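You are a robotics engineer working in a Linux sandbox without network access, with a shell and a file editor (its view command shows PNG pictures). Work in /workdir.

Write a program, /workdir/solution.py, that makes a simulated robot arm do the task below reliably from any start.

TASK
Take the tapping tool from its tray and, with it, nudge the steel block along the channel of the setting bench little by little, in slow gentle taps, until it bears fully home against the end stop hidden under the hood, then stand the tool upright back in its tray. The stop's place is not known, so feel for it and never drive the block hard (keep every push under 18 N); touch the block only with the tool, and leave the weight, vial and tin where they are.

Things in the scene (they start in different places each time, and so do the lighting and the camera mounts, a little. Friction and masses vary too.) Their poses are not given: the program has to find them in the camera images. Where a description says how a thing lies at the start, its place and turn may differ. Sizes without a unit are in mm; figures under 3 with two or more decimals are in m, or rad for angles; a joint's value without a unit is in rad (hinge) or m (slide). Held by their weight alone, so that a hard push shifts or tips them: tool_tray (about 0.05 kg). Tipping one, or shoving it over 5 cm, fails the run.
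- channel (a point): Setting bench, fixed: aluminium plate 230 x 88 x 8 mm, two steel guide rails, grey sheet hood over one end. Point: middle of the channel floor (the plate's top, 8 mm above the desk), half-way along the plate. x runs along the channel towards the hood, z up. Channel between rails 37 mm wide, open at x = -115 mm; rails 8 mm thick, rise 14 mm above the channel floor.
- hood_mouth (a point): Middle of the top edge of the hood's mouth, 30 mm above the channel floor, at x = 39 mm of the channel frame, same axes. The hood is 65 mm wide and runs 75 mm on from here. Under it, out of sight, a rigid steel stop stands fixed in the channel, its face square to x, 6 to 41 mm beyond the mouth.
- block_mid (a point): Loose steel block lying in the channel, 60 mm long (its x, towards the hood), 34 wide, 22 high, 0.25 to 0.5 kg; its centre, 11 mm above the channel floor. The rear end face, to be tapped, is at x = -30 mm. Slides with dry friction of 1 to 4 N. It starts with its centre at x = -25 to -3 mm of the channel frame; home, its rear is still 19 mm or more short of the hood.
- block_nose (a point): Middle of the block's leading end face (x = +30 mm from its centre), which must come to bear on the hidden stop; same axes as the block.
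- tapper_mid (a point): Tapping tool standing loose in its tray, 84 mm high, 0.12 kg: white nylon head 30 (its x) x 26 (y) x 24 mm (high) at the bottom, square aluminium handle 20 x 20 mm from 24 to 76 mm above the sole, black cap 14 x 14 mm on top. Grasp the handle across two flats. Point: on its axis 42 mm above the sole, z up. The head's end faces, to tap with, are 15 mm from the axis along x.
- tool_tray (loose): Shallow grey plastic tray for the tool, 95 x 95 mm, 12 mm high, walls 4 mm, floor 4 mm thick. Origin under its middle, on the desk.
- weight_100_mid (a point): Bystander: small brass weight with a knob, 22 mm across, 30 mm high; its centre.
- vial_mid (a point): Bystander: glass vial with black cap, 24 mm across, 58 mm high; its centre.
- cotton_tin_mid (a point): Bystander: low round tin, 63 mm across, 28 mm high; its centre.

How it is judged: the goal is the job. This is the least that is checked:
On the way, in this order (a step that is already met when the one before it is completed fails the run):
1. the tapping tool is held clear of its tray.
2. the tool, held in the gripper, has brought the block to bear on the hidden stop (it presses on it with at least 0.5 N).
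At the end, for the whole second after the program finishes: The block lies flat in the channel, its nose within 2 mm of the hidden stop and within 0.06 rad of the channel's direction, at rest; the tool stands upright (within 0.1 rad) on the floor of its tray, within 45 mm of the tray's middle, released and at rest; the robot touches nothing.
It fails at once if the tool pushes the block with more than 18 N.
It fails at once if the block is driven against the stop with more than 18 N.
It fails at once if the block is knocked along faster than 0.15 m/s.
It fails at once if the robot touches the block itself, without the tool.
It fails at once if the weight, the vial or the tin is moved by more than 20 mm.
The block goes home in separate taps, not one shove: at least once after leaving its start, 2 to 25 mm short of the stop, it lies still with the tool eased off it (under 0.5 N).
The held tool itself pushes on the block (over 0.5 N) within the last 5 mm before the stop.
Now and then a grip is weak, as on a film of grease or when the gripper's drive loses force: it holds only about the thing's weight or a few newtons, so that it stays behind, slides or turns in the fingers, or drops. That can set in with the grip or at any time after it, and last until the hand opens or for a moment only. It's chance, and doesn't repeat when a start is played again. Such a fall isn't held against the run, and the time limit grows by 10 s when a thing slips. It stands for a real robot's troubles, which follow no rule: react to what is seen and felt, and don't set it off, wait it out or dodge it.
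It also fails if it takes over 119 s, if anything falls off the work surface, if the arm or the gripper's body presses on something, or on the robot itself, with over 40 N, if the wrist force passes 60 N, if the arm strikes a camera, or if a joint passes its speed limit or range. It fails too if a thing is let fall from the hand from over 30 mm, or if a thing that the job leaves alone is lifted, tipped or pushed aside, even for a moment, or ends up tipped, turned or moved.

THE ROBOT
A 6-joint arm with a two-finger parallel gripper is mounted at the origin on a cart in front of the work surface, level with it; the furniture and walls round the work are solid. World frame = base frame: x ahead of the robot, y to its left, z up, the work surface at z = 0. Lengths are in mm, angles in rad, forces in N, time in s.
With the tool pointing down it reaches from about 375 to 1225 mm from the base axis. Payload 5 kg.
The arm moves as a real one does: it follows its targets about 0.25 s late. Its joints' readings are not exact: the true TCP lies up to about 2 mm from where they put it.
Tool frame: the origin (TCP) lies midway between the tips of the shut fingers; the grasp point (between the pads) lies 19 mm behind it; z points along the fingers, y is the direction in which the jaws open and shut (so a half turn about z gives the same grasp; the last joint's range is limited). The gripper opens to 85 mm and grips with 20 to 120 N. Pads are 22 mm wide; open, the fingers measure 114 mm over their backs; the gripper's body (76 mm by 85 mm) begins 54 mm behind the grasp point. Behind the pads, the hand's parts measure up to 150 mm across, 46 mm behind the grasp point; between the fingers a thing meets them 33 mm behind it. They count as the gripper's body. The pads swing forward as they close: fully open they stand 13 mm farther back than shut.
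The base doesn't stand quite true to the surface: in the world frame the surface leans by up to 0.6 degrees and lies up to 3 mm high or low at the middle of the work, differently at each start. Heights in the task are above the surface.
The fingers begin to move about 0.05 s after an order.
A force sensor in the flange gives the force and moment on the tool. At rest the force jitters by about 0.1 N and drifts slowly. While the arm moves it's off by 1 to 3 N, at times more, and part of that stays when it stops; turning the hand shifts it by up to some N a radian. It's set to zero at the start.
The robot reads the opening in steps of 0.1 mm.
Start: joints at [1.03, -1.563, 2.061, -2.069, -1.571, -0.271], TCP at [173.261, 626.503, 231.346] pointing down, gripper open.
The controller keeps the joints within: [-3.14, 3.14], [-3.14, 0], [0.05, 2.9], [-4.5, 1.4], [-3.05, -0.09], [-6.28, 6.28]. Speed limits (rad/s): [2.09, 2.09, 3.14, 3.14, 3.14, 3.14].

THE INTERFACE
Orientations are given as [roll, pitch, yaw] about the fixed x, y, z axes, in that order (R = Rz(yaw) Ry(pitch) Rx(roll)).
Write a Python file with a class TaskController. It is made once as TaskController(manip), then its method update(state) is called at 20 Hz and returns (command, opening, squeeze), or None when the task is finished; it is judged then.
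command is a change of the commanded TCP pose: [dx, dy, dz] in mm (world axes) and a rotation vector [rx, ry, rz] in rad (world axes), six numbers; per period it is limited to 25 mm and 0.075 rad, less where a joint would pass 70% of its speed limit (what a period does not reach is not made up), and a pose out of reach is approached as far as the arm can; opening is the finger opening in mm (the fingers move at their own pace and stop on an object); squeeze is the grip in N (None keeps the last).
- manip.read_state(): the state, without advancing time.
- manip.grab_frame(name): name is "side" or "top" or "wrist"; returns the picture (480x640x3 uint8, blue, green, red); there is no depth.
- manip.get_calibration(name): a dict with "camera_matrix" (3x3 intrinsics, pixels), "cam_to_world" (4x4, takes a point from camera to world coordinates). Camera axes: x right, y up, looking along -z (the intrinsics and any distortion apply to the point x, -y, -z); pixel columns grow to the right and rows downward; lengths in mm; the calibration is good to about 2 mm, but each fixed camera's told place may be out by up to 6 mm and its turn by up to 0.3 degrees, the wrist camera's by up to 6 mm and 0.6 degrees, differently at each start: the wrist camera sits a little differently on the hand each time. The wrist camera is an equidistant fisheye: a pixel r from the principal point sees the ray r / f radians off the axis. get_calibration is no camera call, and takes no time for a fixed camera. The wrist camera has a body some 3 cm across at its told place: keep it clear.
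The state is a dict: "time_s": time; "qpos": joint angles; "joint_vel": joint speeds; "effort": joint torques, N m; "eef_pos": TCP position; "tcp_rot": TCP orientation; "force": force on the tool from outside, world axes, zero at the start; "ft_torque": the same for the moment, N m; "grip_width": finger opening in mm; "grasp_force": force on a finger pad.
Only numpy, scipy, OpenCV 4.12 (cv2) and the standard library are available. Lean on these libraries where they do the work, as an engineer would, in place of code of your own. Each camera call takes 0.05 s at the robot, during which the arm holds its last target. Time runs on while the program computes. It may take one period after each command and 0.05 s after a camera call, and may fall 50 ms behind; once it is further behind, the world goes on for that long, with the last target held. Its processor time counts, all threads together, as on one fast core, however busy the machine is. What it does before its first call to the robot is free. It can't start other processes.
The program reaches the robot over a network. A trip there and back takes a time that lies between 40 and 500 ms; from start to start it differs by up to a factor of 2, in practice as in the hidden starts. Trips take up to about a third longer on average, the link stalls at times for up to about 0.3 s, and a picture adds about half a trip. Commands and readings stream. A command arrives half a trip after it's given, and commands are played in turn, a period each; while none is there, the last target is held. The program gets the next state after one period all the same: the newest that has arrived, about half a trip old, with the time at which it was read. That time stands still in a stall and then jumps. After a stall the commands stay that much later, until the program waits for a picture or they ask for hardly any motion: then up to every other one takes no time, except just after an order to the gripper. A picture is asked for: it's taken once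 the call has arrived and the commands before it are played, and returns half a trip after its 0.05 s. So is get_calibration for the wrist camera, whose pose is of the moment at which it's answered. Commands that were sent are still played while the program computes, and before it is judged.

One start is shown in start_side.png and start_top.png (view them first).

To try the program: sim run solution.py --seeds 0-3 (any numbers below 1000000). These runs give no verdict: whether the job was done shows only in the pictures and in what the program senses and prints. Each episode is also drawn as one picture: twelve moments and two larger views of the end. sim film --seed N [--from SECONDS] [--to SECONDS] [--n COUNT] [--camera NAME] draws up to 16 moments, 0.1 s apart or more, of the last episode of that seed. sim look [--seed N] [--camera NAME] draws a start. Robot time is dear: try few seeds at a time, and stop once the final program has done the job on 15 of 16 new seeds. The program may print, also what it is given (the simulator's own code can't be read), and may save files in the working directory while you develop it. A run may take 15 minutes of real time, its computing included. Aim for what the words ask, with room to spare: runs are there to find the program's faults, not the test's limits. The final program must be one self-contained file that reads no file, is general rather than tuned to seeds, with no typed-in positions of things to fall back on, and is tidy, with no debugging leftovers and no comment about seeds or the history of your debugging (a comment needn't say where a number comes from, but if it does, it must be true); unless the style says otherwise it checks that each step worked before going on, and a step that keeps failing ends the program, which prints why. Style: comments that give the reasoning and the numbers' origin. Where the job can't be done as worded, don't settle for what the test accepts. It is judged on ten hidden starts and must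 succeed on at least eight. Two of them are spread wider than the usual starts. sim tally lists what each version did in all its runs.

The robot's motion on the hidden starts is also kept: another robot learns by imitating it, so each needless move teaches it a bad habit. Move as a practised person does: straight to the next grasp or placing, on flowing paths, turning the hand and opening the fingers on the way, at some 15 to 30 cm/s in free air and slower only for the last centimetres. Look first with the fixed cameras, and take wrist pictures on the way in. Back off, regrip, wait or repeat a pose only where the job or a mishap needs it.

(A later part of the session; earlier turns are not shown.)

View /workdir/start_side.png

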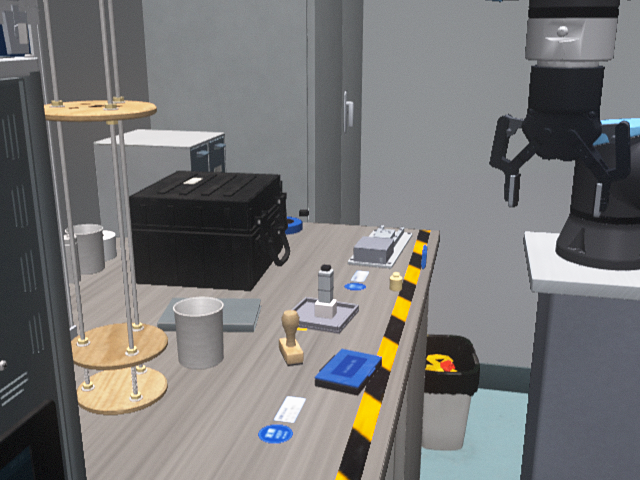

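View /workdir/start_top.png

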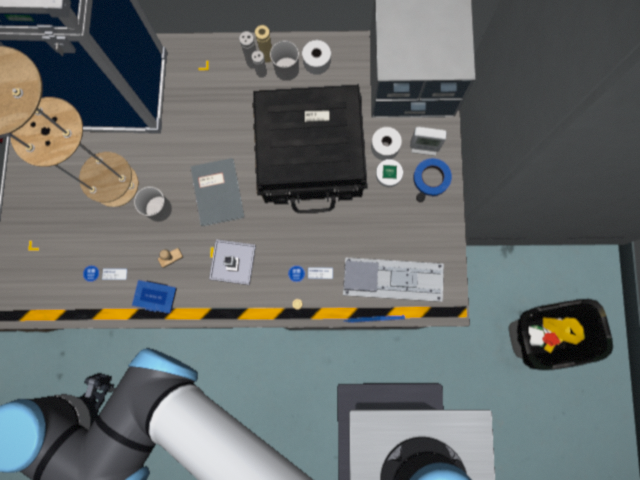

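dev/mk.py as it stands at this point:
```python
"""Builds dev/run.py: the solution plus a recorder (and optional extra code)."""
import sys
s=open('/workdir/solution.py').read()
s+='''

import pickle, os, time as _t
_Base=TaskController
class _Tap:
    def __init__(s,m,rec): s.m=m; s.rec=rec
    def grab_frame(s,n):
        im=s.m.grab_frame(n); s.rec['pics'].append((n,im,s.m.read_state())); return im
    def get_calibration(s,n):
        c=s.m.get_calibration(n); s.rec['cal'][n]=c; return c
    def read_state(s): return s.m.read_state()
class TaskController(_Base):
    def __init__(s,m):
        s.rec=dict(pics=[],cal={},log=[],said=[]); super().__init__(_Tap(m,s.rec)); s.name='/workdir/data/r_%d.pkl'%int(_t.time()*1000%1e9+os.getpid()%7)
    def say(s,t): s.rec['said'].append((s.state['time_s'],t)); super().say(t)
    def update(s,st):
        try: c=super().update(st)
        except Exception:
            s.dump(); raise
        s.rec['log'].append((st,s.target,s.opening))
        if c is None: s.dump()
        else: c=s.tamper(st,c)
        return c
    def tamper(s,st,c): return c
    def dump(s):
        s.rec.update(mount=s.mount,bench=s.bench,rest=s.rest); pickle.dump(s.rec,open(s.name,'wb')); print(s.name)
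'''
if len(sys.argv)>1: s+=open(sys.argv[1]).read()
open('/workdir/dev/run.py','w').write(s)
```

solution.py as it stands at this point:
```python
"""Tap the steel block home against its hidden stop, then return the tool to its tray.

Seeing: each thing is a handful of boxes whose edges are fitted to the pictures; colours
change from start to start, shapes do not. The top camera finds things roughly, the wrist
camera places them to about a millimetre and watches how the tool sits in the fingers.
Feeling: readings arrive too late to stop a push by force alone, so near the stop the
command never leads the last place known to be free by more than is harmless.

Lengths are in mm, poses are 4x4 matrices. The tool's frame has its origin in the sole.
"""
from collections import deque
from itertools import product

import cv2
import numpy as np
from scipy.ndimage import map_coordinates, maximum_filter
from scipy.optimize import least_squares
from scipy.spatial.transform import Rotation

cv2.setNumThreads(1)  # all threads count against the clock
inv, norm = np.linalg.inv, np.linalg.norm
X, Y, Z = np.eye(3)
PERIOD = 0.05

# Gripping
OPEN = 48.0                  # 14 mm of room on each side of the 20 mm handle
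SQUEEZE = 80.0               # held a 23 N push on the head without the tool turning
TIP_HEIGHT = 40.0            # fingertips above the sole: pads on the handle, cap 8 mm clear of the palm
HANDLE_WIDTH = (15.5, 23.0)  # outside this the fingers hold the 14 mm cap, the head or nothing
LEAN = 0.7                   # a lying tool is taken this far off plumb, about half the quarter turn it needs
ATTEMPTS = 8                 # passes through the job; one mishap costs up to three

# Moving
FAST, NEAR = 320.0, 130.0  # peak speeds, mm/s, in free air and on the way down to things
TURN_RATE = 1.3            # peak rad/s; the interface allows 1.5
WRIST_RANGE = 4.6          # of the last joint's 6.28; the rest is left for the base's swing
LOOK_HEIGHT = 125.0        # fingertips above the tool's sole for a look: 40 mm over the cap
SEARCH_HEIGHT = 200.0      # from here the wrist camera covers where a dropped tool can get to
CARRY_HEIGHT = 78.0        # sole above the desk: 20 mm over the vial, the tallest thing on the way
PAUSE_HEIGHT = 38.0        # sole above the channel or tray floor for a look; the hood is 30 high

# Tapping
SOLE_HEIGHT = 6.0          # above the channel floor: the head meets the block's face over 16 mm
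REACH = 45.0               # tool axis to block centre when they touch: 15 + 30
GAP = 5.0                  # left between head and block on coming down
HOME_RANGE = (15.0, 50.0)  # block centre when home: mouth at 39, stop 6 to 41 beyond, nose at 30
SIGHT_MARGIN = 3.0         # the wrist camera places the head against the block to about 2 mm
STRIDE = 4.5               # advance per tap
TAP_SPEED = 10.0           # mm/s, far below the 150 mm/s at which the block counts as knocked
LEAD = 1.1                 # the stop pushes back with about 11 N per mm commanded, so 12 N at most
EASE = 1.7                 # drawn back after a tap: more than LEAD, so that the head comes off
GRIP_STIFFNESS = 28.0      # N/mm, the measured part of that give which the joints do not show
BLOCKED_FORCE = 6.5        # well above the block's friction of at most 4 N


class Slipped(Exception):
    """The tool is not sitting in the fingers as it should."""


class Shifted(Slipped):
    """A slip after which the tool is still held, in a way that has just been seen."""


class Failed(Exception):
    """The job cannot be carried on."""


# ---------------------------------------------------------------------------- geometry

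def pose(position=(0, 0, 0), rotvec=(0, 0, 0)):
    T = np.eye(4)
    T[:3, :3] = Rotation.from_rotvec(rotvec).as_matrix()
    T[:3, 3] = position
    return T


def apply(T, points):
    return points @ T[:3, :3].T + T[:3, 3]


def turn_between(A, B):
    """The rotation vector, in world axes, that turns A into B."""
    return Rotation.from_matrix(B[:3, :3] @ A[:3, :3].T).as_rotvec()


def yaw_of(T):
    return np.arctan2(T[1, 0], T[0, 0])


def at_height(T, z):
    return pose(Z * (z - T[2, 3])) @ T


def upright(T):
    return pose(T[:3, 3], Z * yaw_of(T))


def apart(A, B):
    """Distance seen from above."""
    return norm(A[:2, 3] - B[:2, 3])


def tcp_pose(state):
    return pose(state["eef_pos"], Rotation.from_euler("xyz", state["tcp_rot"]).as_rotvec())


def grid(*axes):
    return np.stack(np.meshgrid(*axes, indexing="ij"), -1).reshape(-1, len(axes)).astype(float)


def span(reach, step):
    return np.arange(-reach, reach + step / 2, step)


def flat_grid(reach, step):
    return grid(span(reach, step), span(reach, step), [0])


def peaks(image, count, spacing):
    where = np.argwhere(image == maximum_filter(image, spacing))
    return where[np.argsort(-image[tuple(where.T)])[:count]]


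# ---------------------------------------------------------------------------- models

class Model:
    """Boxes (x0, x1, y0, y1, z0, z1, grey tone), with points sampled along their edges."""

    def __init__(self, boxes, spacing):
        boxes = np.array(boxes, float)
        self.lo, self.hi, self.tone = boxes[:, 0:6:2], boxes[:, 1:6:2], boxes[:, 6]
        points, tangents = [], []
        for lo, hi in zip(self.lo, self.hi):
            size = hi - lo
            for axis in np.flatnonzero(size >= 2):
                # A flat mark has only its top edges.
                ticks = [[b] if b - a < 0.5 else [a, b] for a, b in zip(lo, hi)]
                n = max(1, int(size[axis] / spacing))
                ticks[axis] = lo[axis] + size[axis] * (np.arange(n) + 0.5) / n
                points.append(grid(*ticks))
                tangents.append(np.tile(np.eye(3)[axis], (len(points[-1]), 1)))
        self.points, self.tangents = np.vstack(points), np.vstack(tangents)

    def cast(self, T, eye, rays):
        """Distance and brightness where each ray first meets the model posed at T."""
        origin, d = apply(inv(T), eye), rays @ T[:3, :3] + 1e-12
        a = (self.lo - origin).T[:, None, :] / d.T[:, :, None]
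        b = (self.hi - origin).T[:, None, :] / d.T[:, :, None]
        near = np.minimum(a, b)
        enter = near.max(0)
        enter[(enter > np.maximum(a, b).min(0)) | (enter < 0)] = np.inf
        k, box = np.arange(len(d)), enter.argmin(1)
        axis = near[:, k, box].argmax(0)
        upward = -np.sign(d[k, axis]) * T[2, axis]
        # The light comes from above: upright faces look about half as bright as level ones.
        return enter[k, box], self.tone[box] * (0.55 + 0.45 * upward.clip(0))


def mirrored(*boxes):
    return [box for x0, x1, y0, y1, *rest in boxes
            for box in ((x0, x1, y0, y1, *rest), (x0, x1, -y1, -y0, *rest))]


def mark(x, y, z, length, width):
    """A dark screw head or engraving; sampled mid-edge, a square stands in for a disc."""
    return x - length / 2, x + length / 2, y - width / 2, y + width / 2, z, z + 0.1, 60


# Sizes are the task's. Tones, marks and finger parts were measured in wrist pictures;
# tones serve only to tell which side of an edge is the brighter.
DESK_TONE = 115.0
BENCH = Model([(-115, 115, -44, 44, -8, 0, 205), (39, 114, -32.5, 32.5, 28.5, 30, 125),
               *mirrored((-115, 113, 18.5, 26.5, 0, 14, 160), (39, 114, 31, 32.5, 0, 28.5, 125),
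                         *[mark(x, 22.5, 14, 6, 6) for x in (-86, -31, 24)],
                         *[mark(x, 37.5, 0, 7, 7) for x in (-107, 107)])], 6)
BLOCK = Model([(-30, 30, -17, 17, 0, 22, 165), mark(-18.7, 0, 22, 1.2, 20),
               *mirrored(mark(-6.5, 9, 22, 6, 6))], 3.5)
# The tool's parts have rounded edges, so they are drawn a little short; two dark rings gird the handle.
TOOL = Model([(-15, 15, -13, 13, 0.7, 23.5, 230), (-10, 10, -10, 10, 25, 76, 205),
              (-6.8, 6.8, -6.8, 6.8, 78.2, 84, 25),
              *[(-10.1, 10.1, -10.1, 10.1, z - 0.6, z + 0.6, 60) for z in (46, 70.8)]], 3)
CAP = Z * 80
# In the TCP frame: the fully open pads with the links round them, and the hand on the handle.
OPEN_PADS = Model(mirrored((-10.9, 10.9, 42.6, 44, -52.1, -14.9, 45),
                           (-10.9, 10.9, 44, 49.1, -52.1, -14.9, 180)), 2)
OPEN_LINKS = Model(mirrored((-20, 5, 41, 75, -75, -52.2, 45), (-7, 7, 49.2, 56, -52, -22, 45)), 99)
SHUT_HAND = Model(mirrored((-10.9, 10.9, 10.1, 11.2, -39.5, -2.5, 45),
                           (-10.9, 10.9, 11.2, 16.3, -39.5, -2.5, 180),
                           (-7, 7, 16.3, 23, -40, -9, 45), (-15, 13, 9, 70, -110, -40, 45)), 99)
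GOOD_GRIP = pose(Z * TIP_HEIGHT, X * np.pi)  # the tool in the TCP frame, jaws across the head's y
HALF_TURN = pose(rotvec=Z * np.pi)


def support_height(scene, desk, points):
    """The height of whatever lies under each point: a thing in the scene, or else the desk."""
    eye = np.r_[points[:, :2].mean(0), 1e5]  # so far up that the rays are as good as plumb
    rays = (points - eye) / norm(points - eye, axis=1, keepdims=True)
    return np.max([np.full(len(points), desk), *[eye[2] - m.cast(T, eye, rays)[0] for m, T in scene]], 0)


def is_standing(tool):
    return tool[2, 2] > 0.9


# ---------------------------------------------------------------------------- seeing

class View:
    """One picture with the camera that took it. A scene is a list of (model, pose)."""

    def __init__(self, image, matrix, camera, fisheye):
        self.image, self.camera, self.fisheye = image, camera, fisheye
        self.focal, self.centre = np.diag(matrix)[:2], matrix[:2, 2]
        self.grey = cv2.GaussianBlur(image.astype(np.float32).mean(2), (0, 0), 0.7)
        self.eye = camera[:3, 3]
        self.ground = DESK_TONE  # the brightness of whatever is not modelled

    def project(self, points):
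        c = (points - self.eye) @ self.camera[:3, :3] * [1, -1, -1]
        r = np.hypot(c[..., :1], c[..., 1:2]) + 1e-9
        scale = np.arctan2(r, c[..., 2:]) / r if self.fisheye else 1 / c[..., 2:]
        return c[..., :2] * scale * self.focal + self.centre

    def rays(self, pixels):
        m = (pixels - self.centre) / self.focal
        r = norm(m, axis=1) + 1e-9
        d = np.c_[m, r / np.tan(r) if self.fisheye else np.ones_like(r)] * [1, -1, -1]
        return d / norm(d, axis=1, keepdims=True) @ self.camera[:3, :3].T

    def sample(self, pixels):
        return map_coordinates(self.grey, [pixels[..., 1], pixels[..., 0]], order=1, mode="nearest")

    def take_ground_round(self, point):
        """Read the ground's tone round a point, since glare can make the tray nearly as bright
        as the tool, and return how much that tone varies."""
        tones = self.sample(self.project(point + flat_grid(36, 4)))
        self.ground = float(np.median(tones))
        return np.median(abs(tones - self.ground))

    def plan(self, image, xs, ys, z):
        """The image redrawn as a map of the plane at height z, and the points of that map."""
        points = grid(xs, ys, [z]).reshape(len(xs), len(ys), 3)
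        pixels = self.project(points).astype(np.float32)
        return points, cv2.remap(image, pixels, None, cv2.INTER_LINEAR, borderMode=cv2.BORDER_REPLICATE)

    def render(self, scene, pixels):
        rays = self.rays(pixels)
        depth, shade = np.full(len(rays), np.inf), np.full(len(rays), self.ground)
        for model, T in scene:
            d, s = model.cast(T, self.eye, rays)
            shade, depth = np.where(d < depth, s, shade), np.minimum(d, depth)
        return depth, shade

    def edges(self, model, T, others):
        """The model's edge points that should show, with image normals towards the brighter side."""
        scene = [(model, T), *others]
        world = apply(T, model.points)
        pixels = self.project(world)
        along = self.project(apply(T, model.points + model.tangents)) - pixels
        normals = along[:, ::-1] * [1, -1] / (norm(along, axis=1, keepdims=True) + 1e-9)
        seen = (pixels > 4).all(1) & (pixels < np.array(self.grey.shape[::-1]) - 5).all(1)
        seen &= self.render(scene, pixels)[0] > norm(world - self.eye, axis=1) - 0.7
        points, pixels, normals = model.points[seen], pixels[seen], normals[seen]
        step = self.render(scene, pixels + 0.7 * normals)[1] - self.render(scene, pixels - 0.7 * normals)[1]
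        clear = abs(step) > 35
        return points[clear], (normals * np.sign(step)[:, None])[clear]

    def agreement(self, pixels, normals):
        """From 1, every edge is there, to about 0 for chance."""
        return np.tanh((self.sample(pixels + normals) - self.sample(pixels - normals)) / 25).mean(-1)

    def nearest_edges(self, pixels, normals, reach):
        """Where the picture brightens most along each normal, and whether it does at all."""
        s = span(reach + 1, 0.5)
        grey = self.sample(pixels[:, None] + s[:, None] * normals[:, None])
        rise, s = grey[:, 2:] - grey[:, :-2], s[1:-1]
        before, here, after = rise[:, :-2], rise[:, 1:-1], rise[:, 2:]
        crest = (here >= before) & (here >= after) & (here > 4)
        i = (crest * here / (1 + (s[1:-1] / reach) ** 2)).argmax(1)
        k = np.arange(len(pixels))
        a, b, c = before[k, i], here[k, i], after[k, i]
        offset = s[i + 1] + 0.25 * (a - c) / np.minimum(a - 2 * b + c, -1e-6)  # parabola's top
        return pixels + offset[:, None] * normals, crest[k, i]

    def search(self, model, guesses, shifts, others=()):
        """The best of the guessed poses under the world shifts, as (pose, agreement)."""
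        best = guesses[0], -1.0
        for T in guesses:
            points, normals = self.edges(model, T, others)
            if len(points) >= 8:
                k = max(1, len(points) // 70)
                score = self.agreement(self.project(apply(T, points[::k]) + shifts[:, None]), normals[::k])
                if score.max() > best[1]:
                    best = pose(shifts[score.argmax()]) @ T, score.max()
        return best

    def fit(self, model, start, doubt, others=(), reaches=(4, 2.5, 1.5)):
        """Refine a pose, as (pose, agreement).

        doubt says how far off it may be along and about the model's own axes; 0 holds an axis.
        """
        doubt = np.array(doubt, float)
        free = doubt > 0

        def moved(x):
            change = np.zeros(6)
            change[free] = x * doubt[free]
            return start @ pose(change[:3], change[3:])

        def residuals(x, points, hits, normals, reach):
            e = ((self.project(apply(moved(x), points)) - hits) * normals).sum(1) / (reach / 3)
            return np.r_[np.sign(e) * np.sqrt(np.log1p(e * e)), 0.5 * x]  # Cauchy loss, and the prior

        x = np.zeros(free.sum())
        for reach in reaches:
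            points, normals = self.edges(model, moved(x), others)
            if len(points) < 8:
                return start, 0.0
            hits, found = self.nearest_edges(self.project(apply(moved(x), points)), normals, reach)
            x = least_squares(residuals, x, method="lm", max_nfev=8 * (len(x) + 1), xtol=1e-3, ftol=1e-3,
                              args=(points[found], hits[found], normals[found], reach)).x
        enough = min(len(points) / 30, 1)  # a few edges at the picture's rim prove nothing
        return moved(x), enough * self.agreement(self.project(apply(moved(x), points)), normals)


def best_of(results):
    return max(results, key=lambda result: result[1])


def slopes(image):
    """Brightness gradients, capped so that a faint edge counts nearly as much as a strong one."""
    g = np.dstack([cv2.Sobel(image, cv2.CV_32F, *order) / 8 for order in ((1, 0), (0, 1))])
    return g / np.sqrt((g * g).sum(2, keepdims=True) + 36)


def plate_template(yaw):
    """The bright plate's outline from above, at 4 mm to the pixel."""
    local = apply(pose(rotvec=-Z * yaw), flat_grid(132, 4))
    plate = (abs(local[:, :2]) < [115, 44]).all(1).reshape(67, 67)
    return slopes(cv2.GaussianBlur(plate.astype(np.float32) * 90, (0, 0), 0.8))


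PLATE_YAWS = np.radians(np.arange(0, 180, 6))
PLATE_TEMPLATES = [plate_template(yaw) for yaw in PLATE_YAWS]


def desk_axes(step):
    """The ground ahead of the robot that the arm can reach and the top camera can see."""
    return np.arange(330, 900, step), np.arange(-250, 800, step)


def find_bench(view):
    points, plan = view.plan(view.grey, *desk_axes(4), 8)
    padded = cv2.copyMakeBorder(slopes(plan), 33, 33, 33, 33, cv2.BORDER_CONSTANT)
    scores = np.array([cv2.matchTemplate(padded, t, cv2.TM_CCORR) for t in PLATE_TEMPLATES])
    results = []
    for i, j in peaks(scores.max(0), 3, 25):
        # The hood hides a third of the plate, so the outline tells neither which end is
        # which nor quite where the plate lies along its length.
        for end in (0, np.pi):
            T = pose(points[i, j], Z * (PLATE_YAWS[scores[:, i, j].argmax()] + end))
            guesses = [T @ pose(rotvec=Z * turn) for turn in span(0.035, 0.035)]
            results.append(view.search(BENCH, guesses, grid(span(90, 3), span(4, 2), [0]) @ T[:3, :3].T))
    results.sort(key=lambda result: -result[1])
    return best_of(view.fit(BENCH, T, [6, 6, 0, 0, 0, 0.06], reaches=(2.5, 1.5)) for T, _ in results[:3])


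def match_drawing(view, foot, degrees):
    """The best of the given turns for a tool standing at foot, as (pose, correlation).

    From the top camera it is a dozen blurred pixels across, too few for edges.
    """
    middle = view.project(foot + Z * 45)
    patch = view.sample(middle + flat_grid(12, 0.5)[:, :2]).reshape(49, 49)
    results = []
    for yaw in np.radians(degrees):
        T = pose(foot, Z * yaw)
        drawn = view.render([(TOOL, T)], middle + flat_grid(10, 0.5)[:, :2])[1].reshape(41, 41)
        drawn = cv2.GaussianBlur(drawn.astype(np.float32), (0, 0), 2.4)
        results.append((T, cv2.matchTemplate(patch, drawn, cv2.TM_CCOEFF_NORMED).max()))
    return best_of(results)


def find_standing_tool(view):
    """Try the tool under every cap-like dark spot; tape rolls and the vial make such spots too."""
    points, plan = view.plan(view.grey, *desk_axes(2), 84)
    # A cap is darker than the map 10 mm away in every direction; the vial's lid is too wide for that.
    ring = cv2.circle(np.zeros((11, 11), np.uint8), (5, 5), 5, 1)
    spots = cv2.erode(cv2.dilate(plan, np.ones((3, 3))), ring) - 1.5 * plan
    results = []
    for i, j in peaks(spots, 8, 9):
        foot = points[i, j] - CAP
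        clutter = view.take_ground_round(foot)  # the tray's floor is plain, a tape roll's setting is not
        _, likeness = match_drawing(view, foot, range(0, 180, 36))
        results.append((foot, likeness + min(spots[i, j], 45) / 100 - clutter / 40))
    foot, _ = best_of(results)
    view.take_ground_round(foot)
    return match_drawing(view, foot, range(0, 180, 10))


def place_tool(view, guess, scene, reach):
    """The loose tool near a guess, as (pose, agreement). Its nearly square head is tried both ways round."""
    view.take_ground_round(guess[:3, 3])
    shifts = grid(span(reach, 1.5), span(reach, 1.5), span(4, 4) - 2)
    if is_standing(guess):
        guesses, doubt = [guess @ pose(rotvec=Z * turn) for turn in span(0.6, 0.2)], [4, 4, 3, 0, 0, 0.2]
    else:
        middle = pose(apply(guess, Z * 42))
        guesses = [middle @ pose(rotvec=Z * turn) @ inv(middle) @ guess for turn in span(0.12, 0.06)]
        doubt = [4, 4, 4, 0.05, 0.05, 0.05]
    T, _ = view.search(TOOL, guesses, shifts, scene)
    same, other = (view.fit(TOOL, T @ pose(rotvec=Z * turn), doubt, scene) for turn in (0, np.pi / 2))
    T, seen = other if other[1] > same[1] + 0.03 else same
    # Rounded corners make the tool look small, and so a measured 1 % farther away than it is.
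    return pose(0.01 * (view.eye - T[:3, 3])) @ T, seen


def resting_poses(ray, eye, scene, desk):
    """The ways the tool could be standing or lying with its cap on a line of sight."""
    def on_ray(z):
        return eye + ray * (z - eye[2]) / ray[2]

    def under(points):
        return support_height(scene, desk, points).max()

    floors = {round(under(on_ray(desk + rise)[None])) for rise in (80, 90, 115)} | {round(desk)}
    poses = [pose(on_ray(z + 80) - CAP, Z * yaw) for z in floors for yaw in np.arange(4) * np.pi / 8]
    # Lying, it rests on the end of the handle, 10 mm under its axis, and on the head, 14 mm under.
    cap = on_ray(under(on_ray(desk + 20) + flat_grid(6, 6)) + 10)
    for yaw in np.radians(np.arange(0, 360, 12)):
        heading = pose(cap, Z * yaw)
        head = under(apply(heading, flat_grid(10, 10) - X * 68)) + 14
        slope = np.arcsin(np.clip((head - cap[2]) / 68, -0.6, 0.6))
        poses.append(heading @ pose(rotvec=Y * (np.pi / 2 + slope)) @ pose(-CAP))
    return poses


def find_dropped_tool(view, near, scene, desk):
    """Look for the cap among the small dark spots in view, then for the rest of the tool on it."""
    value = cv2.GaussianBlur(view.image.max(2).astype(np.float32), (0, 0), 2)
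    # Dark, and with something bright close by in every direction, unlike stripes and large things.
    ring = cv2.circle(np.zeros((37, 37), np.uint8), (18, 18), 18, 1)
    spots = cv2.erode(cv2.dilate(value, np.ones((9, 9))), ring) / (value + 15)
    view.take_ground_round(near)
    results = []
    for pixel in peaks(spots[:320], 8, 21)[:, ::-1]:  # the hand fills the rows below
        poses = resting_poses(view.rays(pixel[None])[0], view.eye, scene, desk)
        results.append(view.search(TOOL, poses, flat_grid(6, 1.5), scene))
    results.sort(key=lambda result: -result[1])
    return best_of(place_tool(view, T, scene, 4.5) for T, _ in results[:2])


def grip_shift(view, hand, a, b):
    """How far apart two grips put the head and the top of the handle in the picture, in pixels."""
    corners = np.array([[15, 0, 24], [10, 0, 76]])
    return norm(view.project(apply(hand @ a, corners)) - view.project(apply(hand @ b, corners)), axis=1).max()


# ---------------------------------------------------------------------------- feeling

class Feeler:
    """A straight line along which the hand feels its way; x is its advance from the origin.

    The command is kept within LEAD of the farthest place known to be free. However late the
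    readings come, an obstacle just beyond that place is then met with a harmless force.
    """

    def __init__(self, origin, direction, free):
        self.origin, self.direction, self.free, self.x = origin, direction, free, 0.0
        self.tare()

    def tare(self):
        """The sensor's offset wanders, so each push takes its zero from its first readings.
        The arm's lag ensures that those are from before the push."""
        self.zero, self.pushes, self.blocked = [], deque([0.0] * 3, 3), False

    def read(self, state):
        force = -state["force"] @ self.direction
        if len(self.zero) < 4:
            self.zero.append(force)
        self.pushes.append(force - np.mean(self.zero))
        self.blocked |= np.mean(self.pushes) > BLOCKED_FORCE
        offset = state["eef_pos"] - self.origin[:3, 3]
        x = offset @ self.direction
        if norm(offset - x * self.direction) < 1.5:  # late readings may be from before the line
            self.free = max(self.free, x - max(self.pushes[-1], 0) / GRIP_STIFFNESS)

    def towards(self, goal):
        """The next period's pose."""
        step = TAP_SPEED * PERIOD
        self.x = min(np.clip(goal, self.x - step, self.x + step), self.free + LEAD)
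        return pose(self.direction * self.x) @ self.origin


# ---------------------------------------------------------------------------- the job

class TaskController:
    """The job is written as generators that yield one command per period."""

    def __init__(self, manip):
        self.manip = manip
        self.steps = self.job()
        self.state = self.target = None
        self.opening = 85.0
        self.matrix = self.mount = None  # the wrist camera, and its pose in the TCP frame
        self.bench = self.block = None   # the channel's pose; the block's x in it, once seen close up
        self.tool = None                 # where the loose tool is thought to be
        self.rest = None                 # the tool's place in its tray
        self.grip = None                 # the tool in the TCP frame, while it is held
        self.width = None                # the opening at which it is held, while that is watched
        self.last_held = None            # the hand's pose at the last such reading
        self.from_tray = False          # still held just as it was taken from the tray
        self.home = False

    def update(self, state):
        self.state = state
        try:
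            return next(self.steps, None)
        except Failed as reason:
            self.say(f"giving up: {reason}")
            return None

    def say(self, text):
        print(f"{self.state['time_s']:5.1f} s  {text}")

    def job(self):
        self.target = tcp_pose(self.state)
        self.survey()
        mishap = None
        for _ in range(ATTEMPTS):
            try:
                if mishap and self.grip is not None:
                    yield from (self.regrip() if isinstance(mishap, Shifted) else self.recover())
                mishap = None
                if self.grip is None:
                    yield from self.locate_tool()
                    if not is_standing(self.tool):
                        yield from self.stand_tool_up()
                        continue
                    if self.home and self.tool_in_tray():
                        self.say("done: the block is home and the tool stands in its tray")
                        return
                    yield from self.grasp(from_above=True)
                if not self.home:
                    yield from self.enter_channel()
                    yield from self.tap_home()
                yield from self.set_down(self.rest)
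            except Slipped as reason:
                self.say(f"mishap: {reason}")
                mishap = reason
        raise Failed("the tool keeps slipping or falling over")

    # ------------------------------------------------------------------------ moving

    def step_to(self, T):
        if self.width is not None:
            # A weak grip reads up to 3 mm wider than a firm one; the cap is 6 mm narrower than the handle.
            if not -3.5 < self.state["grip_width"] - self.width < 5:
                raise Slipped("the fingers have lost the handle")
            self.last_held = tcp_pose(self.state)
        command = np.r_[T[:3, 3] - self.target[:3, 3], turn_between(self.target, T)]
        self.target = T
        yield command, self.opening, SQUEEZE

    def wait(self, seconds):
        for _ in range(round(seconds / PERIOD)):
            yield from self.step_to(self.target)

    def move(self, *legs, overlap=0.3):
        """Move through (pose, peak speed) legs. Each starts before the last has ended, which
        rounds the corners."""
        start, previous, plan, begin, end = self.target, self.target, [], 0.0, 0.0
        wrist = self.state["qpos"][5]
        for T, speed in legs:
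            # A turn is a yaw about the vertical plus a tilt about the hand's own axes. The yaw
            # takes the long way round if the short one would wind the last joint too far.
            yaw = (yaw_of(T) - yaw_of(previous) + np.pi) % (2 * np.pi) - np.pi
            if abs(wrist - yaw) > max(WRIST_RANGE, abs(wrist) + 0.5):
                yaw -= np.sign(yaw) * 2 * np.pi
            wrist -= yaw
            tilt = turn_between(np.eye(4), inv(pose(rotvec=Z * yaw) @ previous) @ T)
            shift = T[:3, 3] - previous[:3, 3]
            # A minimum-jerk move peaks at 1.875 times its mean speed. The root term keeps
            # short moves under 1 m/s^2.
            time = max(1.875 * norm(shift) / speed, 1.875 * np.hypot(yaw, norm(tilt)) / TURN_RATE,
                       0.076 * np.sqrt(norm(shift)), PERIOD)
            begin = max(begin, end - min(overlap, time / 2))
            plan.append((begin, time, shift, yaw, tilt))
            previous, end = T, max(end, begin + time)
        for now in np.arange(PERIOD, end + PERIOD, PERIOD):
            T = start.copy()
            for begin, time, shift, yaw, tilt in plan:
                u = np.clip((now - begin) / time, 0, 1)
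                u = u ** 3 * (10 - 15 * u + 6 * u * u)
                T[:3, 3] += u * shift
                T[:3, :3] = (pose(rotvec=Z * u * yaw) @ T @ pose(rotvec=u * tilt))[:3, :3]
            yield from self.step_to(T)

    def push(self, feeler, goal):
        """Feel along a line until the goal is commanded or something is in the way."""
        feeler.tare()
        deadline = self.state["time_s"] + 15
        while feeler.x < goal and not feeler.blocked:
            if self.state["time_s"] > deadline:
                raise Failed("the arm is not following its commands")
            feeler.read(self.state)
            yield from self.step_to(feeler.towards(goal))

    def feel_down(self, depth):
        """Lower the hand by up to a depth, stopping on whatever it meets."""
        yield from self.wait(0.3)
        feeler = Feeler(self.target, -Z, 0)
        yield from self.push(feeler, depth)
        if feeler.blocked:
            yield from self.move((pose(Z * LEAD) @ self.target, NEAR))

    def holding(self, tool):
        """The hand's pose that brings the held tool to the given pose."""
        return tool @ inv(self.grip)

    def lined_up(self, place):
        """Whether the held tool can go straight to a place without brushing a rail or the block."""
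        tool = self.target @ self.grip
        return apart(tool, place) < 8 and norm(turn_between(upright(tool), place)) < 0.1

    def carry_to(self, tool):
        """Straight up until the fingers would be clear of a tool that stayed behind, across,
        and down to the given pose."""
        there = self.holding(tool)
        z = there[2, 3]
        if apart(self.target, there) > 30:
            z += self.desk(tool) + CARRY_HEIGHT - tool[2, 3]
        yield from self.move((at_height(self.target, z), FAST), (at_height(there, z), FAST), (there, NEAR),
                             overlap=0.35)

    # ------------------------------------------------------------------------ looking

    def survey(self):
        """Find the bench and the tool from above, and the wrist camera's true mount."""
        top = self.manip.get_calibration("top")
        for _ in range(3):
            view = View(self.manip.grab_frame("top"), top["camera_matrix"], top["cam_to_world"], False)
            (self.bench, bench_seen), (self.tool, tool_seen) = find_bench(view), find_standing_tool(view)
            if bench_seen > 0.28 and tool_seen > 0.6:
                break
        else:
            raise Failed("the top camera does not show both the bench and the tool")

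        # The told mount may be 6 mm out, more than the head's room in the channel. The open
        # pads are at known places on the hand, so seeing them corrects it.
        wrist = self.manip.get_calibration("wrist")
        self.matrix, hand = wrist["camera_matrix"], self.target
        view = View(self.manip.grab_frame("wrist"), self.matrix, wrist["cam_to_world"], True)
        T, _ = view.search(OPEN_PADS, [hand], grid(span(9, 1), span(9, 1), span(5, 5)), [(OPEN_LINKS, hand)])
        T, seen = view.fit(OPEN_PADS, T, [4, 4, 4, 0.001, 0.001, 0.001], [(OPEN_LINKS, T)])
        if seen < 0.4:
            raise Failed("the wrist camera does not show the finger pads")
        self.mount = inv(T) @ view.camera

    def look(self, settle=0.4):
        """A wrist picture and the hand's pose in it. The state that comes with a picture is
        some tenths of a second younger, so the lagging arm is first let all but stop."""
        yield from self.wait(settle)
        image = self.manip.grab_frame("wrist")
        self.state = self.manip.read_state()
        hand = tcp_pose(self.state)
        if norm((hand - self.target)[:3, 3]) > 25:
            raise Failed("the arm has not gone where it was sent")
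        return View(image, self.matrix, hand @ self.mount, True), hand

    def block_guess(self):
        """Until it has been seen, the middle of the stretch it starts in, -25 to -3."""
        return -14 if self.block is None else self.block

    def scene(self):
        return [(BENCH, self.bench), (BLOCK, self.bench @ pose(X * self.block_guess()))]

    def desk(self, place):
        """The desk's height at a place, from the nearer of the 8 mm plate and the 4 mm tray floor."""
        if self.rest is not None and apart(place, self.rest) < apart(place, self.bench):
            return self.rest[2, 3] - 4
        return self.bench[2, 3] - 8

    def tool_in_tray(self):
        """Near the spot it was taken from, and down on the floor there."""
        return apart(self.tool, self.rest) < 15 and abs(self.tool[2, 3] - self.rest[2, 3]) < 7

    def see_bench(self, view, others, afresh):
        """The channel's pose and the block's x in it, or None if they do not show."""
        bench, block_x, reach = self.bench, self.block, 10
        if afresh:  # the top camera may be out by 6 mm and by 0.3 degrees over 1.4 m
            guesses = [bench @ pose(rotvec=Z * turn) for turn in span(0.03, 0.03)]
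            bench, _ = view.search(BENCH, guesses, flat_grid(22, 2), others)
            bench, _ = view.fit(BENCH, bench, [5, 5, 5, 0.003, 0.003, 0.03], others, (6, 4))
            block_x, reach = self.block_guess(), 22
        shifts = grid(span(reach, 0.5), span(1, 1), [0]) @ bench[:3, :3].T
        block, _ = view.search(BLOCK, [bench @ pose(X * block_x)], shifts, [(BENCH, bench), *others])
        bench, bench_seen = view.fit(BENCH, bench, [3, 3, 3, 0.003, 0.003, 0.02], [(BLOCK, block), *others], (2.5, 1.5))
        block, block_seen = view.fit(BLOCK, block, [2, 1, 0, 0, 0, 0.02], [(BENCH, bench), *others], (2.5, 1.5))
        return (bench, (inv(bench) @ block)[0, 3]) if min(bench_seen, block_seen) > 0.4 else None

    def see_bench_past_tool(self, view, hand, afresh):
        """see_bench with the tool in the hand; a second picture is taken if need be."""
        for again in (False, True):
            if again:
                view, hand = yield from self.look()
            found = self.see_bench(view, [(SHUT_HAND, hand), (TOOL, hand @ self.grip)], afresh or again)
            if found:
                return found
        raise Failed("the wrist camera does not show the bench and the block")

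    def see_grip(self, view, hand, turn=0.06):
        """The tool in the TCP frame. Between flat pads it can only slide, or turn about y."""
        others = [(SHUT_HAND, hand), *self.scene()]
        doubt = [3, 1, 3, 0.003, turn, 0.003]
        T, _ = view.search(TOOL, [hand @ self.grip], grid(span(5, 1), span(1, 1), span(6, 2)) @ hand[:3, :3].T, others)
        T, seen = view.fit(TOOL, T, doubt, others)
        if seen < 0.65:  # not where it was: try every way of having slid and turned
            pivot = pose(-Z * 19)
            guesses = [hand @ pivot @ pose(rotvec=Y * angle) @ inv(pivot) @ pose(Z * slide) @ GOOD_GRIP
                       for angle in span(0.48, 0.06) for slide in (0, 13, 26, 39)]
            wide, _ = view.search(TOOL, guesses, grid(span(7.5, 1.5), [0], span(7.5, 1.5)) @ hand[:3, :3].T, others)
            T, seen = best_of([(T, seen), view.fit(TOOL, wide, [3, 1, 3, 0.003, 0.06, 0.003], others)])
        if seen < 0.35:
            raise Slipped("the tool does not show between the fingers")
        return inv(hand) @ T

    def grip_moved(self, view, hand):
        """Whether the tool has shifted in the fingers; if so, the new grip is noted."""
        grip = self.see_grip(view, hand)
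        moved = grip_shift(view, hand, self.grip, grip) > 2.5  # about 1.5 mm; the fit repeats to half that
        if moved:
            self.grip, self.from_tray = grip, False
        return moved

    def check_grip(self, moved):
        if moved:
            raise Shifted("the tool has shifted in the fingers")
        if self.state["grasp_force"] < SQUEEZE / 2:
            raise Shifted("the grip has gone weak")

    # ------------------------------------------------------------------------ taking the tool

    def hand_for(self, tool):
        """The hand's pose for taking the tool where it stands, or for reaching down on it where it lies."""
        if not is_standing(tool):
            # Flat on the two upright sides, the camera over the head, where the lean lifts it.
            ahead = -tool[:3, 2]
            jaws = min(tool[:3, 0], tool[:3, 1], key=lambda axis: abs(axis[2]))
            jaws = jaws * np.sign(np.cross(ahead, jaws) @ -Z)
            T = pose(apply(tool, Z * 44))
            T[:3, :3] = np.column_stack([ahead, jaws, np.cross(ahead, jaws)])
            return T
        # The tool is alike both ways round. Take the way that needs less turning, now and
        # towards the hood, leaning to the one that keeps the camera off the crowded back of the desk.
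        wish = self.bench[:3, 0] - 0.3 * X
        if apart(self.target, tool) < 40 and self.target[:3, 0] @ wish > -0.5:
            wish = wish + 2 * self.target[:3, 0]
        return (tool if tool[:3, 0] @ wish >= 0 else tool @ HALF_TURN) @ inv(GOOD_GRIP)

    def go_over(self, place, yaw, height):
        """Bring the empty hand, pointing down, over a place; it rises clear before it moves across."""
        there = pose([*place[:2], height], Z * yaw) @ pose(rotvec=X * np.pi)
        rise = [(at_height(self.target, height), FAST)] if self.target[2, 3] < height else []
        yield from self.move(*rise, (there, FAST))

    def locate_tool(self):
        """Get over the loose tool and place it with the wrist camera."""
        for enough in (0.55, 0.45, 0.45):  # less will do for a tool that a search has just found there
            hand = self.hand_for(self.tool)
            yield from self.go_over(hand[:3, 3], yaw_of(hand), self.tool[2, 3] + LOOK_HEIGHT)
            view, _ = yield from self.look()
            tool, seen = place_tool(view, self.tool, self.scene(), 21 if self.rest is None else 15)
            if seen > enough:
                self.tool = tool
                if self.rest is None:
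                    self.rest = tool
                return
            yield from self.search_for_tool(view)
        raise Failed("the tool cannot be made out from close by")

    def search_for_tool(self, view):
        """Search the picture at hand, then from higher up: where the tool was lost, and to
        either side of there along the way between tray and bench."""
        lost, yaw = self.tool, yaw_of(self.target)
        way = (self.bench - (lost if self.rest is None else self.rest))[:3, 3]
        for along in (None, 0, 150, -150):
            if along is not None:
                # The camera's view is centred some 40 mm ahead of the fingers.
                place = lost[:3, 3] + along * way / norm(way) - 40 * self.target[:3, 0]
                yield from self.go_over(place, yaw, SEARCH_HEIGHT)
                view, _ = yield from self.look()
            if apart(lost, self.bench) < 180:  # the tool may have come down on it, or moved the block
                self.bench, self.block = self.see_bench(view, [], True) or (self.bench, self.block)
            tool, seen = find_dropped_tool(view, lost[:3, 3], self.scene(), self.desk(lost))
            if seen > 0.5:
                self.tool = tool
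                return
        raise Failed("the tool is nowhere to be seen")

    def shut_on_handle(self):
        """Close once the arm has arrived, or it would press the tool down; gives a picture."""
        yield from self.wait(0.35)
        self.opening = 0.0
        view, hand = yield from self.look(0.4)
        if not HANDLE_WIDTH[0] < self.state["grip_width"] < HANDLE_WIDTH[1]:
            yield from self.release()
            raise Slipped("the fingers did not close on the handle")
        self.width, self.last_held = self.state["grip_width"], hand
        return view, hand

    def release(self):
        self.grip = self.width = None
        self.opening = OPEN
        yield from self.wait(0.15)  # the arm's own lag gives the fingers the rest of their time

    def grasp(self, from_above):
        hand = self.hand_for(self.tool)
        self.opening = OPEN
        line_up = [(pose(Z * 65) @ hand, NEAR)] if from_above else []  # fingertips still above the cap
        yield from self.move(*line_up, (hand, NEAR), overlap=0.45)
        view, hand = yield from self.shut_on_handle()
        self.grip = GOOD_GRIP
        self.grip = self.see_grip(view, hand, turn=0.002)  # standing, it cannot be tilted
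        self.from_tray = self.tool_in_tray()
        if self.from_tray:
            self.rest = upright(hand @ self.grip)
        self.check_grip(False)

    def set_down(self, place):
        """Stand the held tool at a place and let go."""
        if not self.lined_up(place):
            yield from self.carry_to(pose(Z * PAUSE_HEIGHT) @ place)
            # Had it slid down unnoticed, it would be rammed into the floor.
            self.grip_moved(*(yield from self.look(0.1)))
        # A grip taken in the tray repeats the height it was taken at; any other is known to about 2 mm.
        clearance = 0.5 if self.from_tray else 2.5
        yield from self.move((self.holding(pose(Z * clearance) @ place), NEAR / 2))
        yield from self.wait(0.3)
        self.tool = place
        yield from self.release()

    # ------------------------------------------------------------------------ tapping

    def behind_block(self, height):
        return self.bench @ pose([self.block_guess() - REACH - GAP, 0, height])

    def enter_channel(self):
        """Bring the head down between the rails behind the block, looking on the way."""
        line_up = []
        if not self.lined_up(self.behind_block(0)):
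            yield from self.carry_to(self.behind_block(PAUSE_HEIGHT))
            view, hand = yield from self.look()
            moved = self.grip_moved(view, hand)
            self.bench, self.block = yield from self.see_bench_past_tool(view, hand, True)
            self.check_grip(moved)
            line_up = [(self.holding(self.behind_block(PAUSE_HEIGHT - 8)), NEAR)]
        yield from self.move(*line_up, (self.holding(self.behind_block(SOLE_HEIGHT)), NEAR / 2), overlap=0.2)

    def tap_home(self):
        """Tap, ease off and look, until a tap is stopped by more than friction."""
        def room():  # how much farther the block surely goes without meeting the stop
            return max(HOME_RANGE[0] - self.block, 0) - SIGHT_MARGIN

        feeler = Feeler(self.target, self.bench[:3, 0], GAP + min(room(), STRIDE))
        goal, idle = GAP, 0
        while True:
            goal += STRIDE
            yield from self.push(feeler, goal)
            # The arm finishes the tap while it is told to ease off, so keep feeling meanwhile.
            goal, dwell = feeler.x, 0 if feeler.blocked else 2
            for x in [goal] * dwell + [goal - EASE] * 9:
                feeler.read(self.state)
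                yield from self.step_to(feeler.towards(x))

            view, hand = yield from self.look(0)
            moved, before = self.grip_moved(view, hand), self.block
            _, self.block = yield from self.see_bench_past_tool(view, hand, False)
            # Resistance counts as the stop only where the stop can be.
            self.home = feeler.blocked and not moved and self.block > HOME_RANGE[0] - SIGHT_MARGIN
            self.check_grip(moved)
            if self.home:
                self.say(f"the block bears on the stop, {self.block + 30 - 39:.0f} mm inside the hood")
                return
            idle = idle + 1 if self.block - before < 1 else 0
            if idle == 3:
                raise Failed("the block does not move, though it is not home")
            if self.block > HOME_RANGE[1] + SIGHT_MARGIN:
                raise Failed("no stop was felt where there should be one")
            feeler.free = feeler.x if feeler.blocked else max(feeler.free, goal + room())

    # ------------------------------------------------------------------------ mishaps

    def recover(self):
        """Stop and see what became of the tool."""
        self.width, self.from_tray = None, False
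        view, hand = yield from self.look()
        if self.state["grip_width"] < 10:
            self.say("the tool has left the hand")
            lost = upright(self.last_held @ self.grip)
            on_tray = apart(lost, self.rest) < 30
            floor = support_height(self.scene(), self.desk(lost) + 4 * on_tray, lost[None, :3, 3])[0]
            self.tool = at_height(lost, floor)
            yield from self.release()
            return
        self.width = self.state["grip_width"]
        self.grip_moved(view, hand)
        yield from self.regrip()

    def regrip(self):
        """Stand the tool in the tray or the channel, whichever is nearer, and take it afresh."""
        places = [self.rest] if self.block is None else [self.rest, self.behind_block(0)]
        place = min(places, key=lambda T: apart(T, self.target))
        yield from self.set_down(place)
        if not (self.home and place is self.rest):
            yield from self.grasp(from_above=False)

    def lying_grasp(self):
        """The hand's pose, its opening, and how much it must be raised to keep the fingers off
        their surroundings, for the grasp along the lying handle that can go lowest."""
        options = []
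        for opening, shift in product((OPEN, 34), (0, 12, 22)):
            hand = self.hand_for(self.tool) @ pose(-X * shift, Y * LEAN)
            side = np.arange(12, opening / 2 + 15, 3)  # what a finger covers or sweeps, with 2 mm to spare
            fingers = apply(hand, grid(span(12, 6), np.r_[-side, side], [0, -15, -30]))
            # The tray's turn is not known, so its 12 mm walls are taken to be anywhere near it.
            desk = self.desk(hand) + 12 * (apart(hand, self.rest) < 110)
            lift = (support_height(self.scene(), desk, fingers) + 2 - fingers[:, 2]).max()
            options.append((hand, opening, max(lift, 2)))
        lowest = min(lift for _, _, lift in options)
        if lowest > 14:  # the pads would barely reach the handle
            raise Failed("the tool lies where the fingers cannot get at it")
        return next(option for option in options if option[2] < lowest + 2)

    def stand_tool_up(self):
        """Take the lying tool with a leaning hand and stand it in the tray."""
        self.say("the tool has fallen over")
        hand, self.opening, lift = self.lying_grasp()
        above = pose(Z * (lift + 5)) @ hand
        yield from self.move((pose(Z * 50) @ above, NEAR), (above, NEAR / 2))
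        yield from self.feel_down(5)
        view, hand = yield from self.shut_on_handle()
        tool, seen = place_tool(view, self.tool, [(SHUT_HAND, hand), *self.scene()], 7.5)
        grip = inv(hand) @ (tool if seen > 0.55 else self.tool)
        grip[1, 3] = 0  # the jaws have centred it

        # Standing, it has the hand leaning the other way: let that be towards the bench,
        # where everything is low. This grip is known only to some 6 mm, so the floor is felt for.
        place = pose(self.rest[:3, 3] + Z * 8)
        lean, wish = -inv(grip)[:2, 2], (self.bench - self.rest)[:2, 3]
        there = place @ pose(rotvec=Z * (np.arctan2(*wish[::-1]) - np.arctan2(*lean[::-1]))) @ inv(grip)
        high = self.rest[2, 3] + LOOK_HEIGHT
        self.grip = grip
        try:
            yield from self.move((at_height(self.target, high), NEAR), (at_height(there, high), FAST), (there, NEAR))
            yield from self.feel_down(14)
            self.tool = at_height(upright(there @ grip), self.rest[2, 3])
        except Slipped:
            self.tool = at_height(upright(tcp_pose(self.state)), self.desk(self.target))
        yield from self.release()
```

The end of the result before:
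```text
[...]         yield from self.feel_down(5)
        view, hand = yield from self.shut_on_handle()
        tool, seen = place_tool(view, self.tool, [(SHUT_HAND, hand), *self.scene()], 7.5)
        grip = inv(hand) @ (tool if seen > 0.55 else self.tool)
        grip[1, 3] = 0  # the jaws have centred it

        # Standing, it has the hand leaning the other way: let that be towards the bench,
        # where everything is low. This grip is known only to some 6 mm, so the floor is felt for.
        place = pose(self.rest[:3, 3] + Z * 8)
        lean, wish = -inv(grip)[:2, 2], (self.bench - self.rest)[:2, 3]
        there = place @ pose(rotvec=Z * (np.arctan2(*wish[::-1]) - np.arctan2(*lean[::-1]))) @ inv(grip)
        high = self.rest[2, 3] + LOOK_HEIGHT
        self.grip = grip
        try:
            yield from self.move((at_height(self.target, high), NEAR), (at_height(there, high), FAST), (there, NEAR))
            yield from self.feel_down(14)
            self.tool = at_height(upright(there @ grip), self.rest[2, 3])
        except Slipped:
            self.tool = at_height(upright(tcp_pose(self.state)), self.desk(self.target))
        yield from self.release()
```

```bash
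cd /workdir; python3 - <<'E'
s=open('solution.py').read()
def rep(a,b):
    global s
    assert a in s,a
    s=s.replace(a,b)
rep("PAUSE_HEIGHT = 38.0        # sole above the channel or tray floor for a look; the hood is 30 high",
    "PAUSE_HEIGHT = 52.0        # sole above the floor for a look: clears the block even after a 30 mm slide")
rep("behind_block(PAUSE_HEIGHT - 8)), NEAR)]","behind_block(32)), NEAR)]  # still 10 mm above the block")
rep("SIGHT_MARGIN = 3.0 ","SIGHT_MARGIN = 3.5 ")
rep("so 12 N at most","so about 12 N here")
rep("        if not self.lined_up(self.behind_block(0)):","        if self.block is None or not self.lined_up(self.behind_block(0)):")
rep('''        yield from self.move((self.holding(pose(Z * clearance) @ place), NEAR / 2))
        yield from self.wait(0.3)''','''        yield from self.move((self.holding(pose(Z * clearance) @ place), NEAR))
        yield from self.wait(0.35)''')
rep('''        def room():  # how much farther the block surely goes without meeting the stop
            return max(HOME_RANGE[0] - self.block, 0) - SIGHT_MARGIN
''','''        def room(block):  # how much farther the block surely goes without meeting the stop
            return max(HOME_RANGE[0] - block, 0) - SIGHT_MARGIN
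''')
rep("min(room(), STRIDE)","min(room(self.block), STRIDE)")
rep('''            feeler.free = feeler.x if feeler.blocked else max(feeler.free, goal + room())''','''            if feeler.blocked:  # a jam, so go on by feel alone
                feeler.free = feeler.x
            else:  # going by the picture or by the tap, whichever puts the block farther on
                feeler.free = max(feeler.free, goal + room(max(self.block, before + STRIDE)))''')
rep("self.from_tray = False          #","self.from_tray = False           #")
rep('''        bench, bench_seen = view.fit(BENCH, bench, [3, 3, 3, 0.003, 0.003, 0.02], [(BLOCK, block), *others], (2.5, 1.5))
        block, block_seen = view.fit(BLOCK, block, [2, 1, 0, 0, 0, 0.02], [(BENCH, bench), *others], (2.5, 1.5))''','''        fine = (2.5, 1.5)
        bench, bench_seen = view.fit(BENCH, bench, [3, 3, 3, 0.003, 0.003, 0.02], [(BLOCK, block), *others], fine)
        block, block_seen = view.fit(BLOCK, block, [2, 1, 0, 0, 0, 0.02], [(BENCH, bench), *others], fine)''')
rep('''        T, _ = view.search(TOOL, [hand @ self.grip], grid(span(5, 1), span(1, 1), span(6, 2)) @ hand[:3, :3].T, others)
''','''        shifts = grid(span(5, 1), span(1, 1), span(6, 2)) @ hand[:3, :3].T
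        T, _ = view.search(TOOL, [hand @ self.grip], shifts, others)
''')
rep('''            wide, _ = view.search(TOOL, guesses, grid(span(7.5, 1.5), [0], span(7.5, 1.5)) @ hand[:3, :3].T, others)
''','''            shifts = grid(span(7.5, 1.5), [0], span(7.5, 1.5)) @ hand[:3, :3].T
            wide, _ = view.search(TOOL, guesses, shifts, others)
''')
rep('''        self.check_grip(False)''','''        self.check_grip(moved=False)''')
s=s.replace("see_bench_past_tool(view, hand, True)","see_bench_past_tool(view, hand, afresh=True)").replace("see_bench_past_tool(view, hand, False)","see_bench_past_tool(view, hand, afresh=False)").replace("self.see_bench(view, [], True)","self.see_bench(view, [], afresh=True)")
open('solution.py','w').write(s)
E
awk 'length>118' solution.py
cat >> dev/verbose.py <<'E'
_fit=View.fit; _LOW={}
def _fit2(s,model,*a,**k):
    T,q=_fit(s,model,*a,**k)
    if s.fisheye and model in (BENCH,BLOCK,OPEN_PADS): n={id(BENCH):'bench',id(BLOCK):'block',id(OPEN_PADS):'pads'}[id(model)]; _LOW.setdefault(n,[]).append(round(float(q),2))
    return T,q
View.fit=_fit2
_say=_Base.say
def _say2(s,t):
    _say(s,t)
    if t.startswith(('done','giving')): print('   low',{k:min(v[1:] or v) for k,v in _LOW.items()},'bench',s.bench[:3,3].round(),round(yaw_of(s.bench),2))
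_Base.say=_say2
E
cat dev/tamper.py dev/verbose.py > dev/extra.py; python3 dev/mk.py dev/extra.py; : > dev/mode.txt
for s in 24 78 17 87 92 82; do sim run dev/run.py --seeds $s | grep -v -E " grip \[.*px [01]\.|printed|^1 run" | cut -c1-140; done
```

```text
seed 24: ran (44.9 s, 1.38 s of it while the program computed)
  peaks (forces smoothed over 0.04 s; joint_speed as a share of its limit): {'wrist_N': 10.55, 'joint_speed': 0.53}
       place [434.  297.2   1.8] [0. 0. 1.] 2.94 0.87
       7.2 grip [ 0.9 -0.4 38.7] -0.002 px 2.5 block None F 78
     37.6 s  the block bears on the stop, 26 mm inside the hood
       place [433.8 296.1   1.9] [0. 0. 1.] 2.93 0.83
     43.3 s  done: the block is home and the tool stands in its tray
       low {'pads': 0.82, 'bench': 0.7, 'block': 0.93} bench [525.  17.   6.] 1.58
    /workdir/data/r_216706463.pkl
seed 24 drawn, picture: /workdir/pics/film_30_24.png
seed 78: ran (46.53 s, 1.42 s of it while the program computed)
  peaks (forces smoothed over 0.04 s; joint_speed as a share of its limit): {'wrist_N': 9.87, 'joint_speed': 0.55}
       place [4.511e+02 3.316e+02 2.000e-01] [0. 0. 1.] 0.2 0.77
     38.5 s  the block bears on the stop, 19 mm inside the hood
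       place [450.6 330.4   2.2] [0. 0. 1.] -2.98 0.85
     44.8 s  done: the block is home and the tool stands in its tray
       low {'pads': 0.86, 'bench': 0.84, 'block': 0.85} bench [465.  88.   5.] 1.81
    /workdir/data/r_216735026.pkl
seed 78 drawn, picture: /workdir/pics/film_31_78.png
seed 17: ran (36.87 s, 1.27 s of it while the program computed)
  peaks (forces smoothed over 0.04 s; joint_speed as a share of its limit): {'wrist_N': 9.84, 'joint_speed': 0.54}
       place [417.1 462.5   5.7] [0. 0. 1.] 2.6 0.77
       6.8 grip [ 0.1 -0.4 41.2] -0.001 px 2.4 block None F 78
     28.9 s  the block bears on the stop, 13 mm inside the hood
       place [417.  462.1   5.4] [0. 0. 1.] 2.61 0.76
     35.2 s  done: the block is home and the tool stands in its tray
       low {'pads': 0.83, 'bench': 0.75, 'block': 0.81} bench [524. 112.   6.] 1.48
    /workdir/data/r_216761777.pkl
seed 17 drawn, picture: /workdir/pics/film_32_17.png
seed 87: ran (43.33 s, 1.08 s of it while the program computed)
  peaks (forces smoothed over 0.04 s; joint_speed as a share of its limit): {'wrist_N': 10.41, 'joint_speed': 0.54}
       place [450.9 373.4  -5.7] [0. 0. 1.] 0.05 0.82
       7.5 grip [-0.2 -1.2 41.1] -0.001 px 3.3 block None F 13
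      7.5 s  mishap: the grip has gone weak
       9.4 grip [ 0.3 -0.7 39.2] -0.002 px 3.6 block None F 78
     35.6 s  the block bears on the stop, 21 mm inside the hood
       place [451.3 372.   -6.8] [0. 0. 1.] -3.1 0.77
     41.7 s  done: the block is home and the tool stands in its tray
       low {'pads': 0.86, 'bench': 0.76, 'block': 0.83} bench [558.  39.   4.] 1.56
    /workdir/data/r_216784054.pkl
seed 87 drawn, picture: /workdir/pics/film_33_87.png
seed 92: ran (51.23 s, 1.43 s of it while the program computed)
  peaks (forces smoothed over 0.04 s; joint_speed as a share of its limit): {'wrist_N': 9.51, 'joint_speed': 0.5}
       place [541.2 264.5   2.3] [0. 0. 1.] 3.0 0.74
     44.0 s  the block bears on the stop, 22 mm inside the hood
       place [540.9 264.2   1.8] [0. 0. 1.] 2.99 0.66
     49.6 s  done: the block is home and the tool stands in its tray
       low {'pads': 0.85, 'bench': 0.49, 'block': 0.54} bench [535.  44.   8.] 1.88
    /workdir/data/r_216808954.pkl
seed 92 drawn, picture: /workdir/pics/film_34_92.png
seed 82: ran (13.57 s, 0.9 s of it while the program computed)
  peaks (forces smoothed over 0.04 s; joint_speed as a share of its limit): {'wrist_N': 5.64, 'joint_speed': 0.49}
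       place [521.3 270.5   4.6] [0. 0. 1.] 3.05 0.75
       7.8 grip [ 0.6 -0.3 40.5] -0.001 px 2.5 block None F 79
     12.0 s  giving up: the wrist camera does not show the bench and the block
       low {'pads': 0.83, 'bench': 0.65, 'block': 0.26} bench [509.  17.   8.] 1.9
    /workdir/data/r_216838447.pkl
seed 82 drawn, picture: /workdir/pics/film_35_82.png
```

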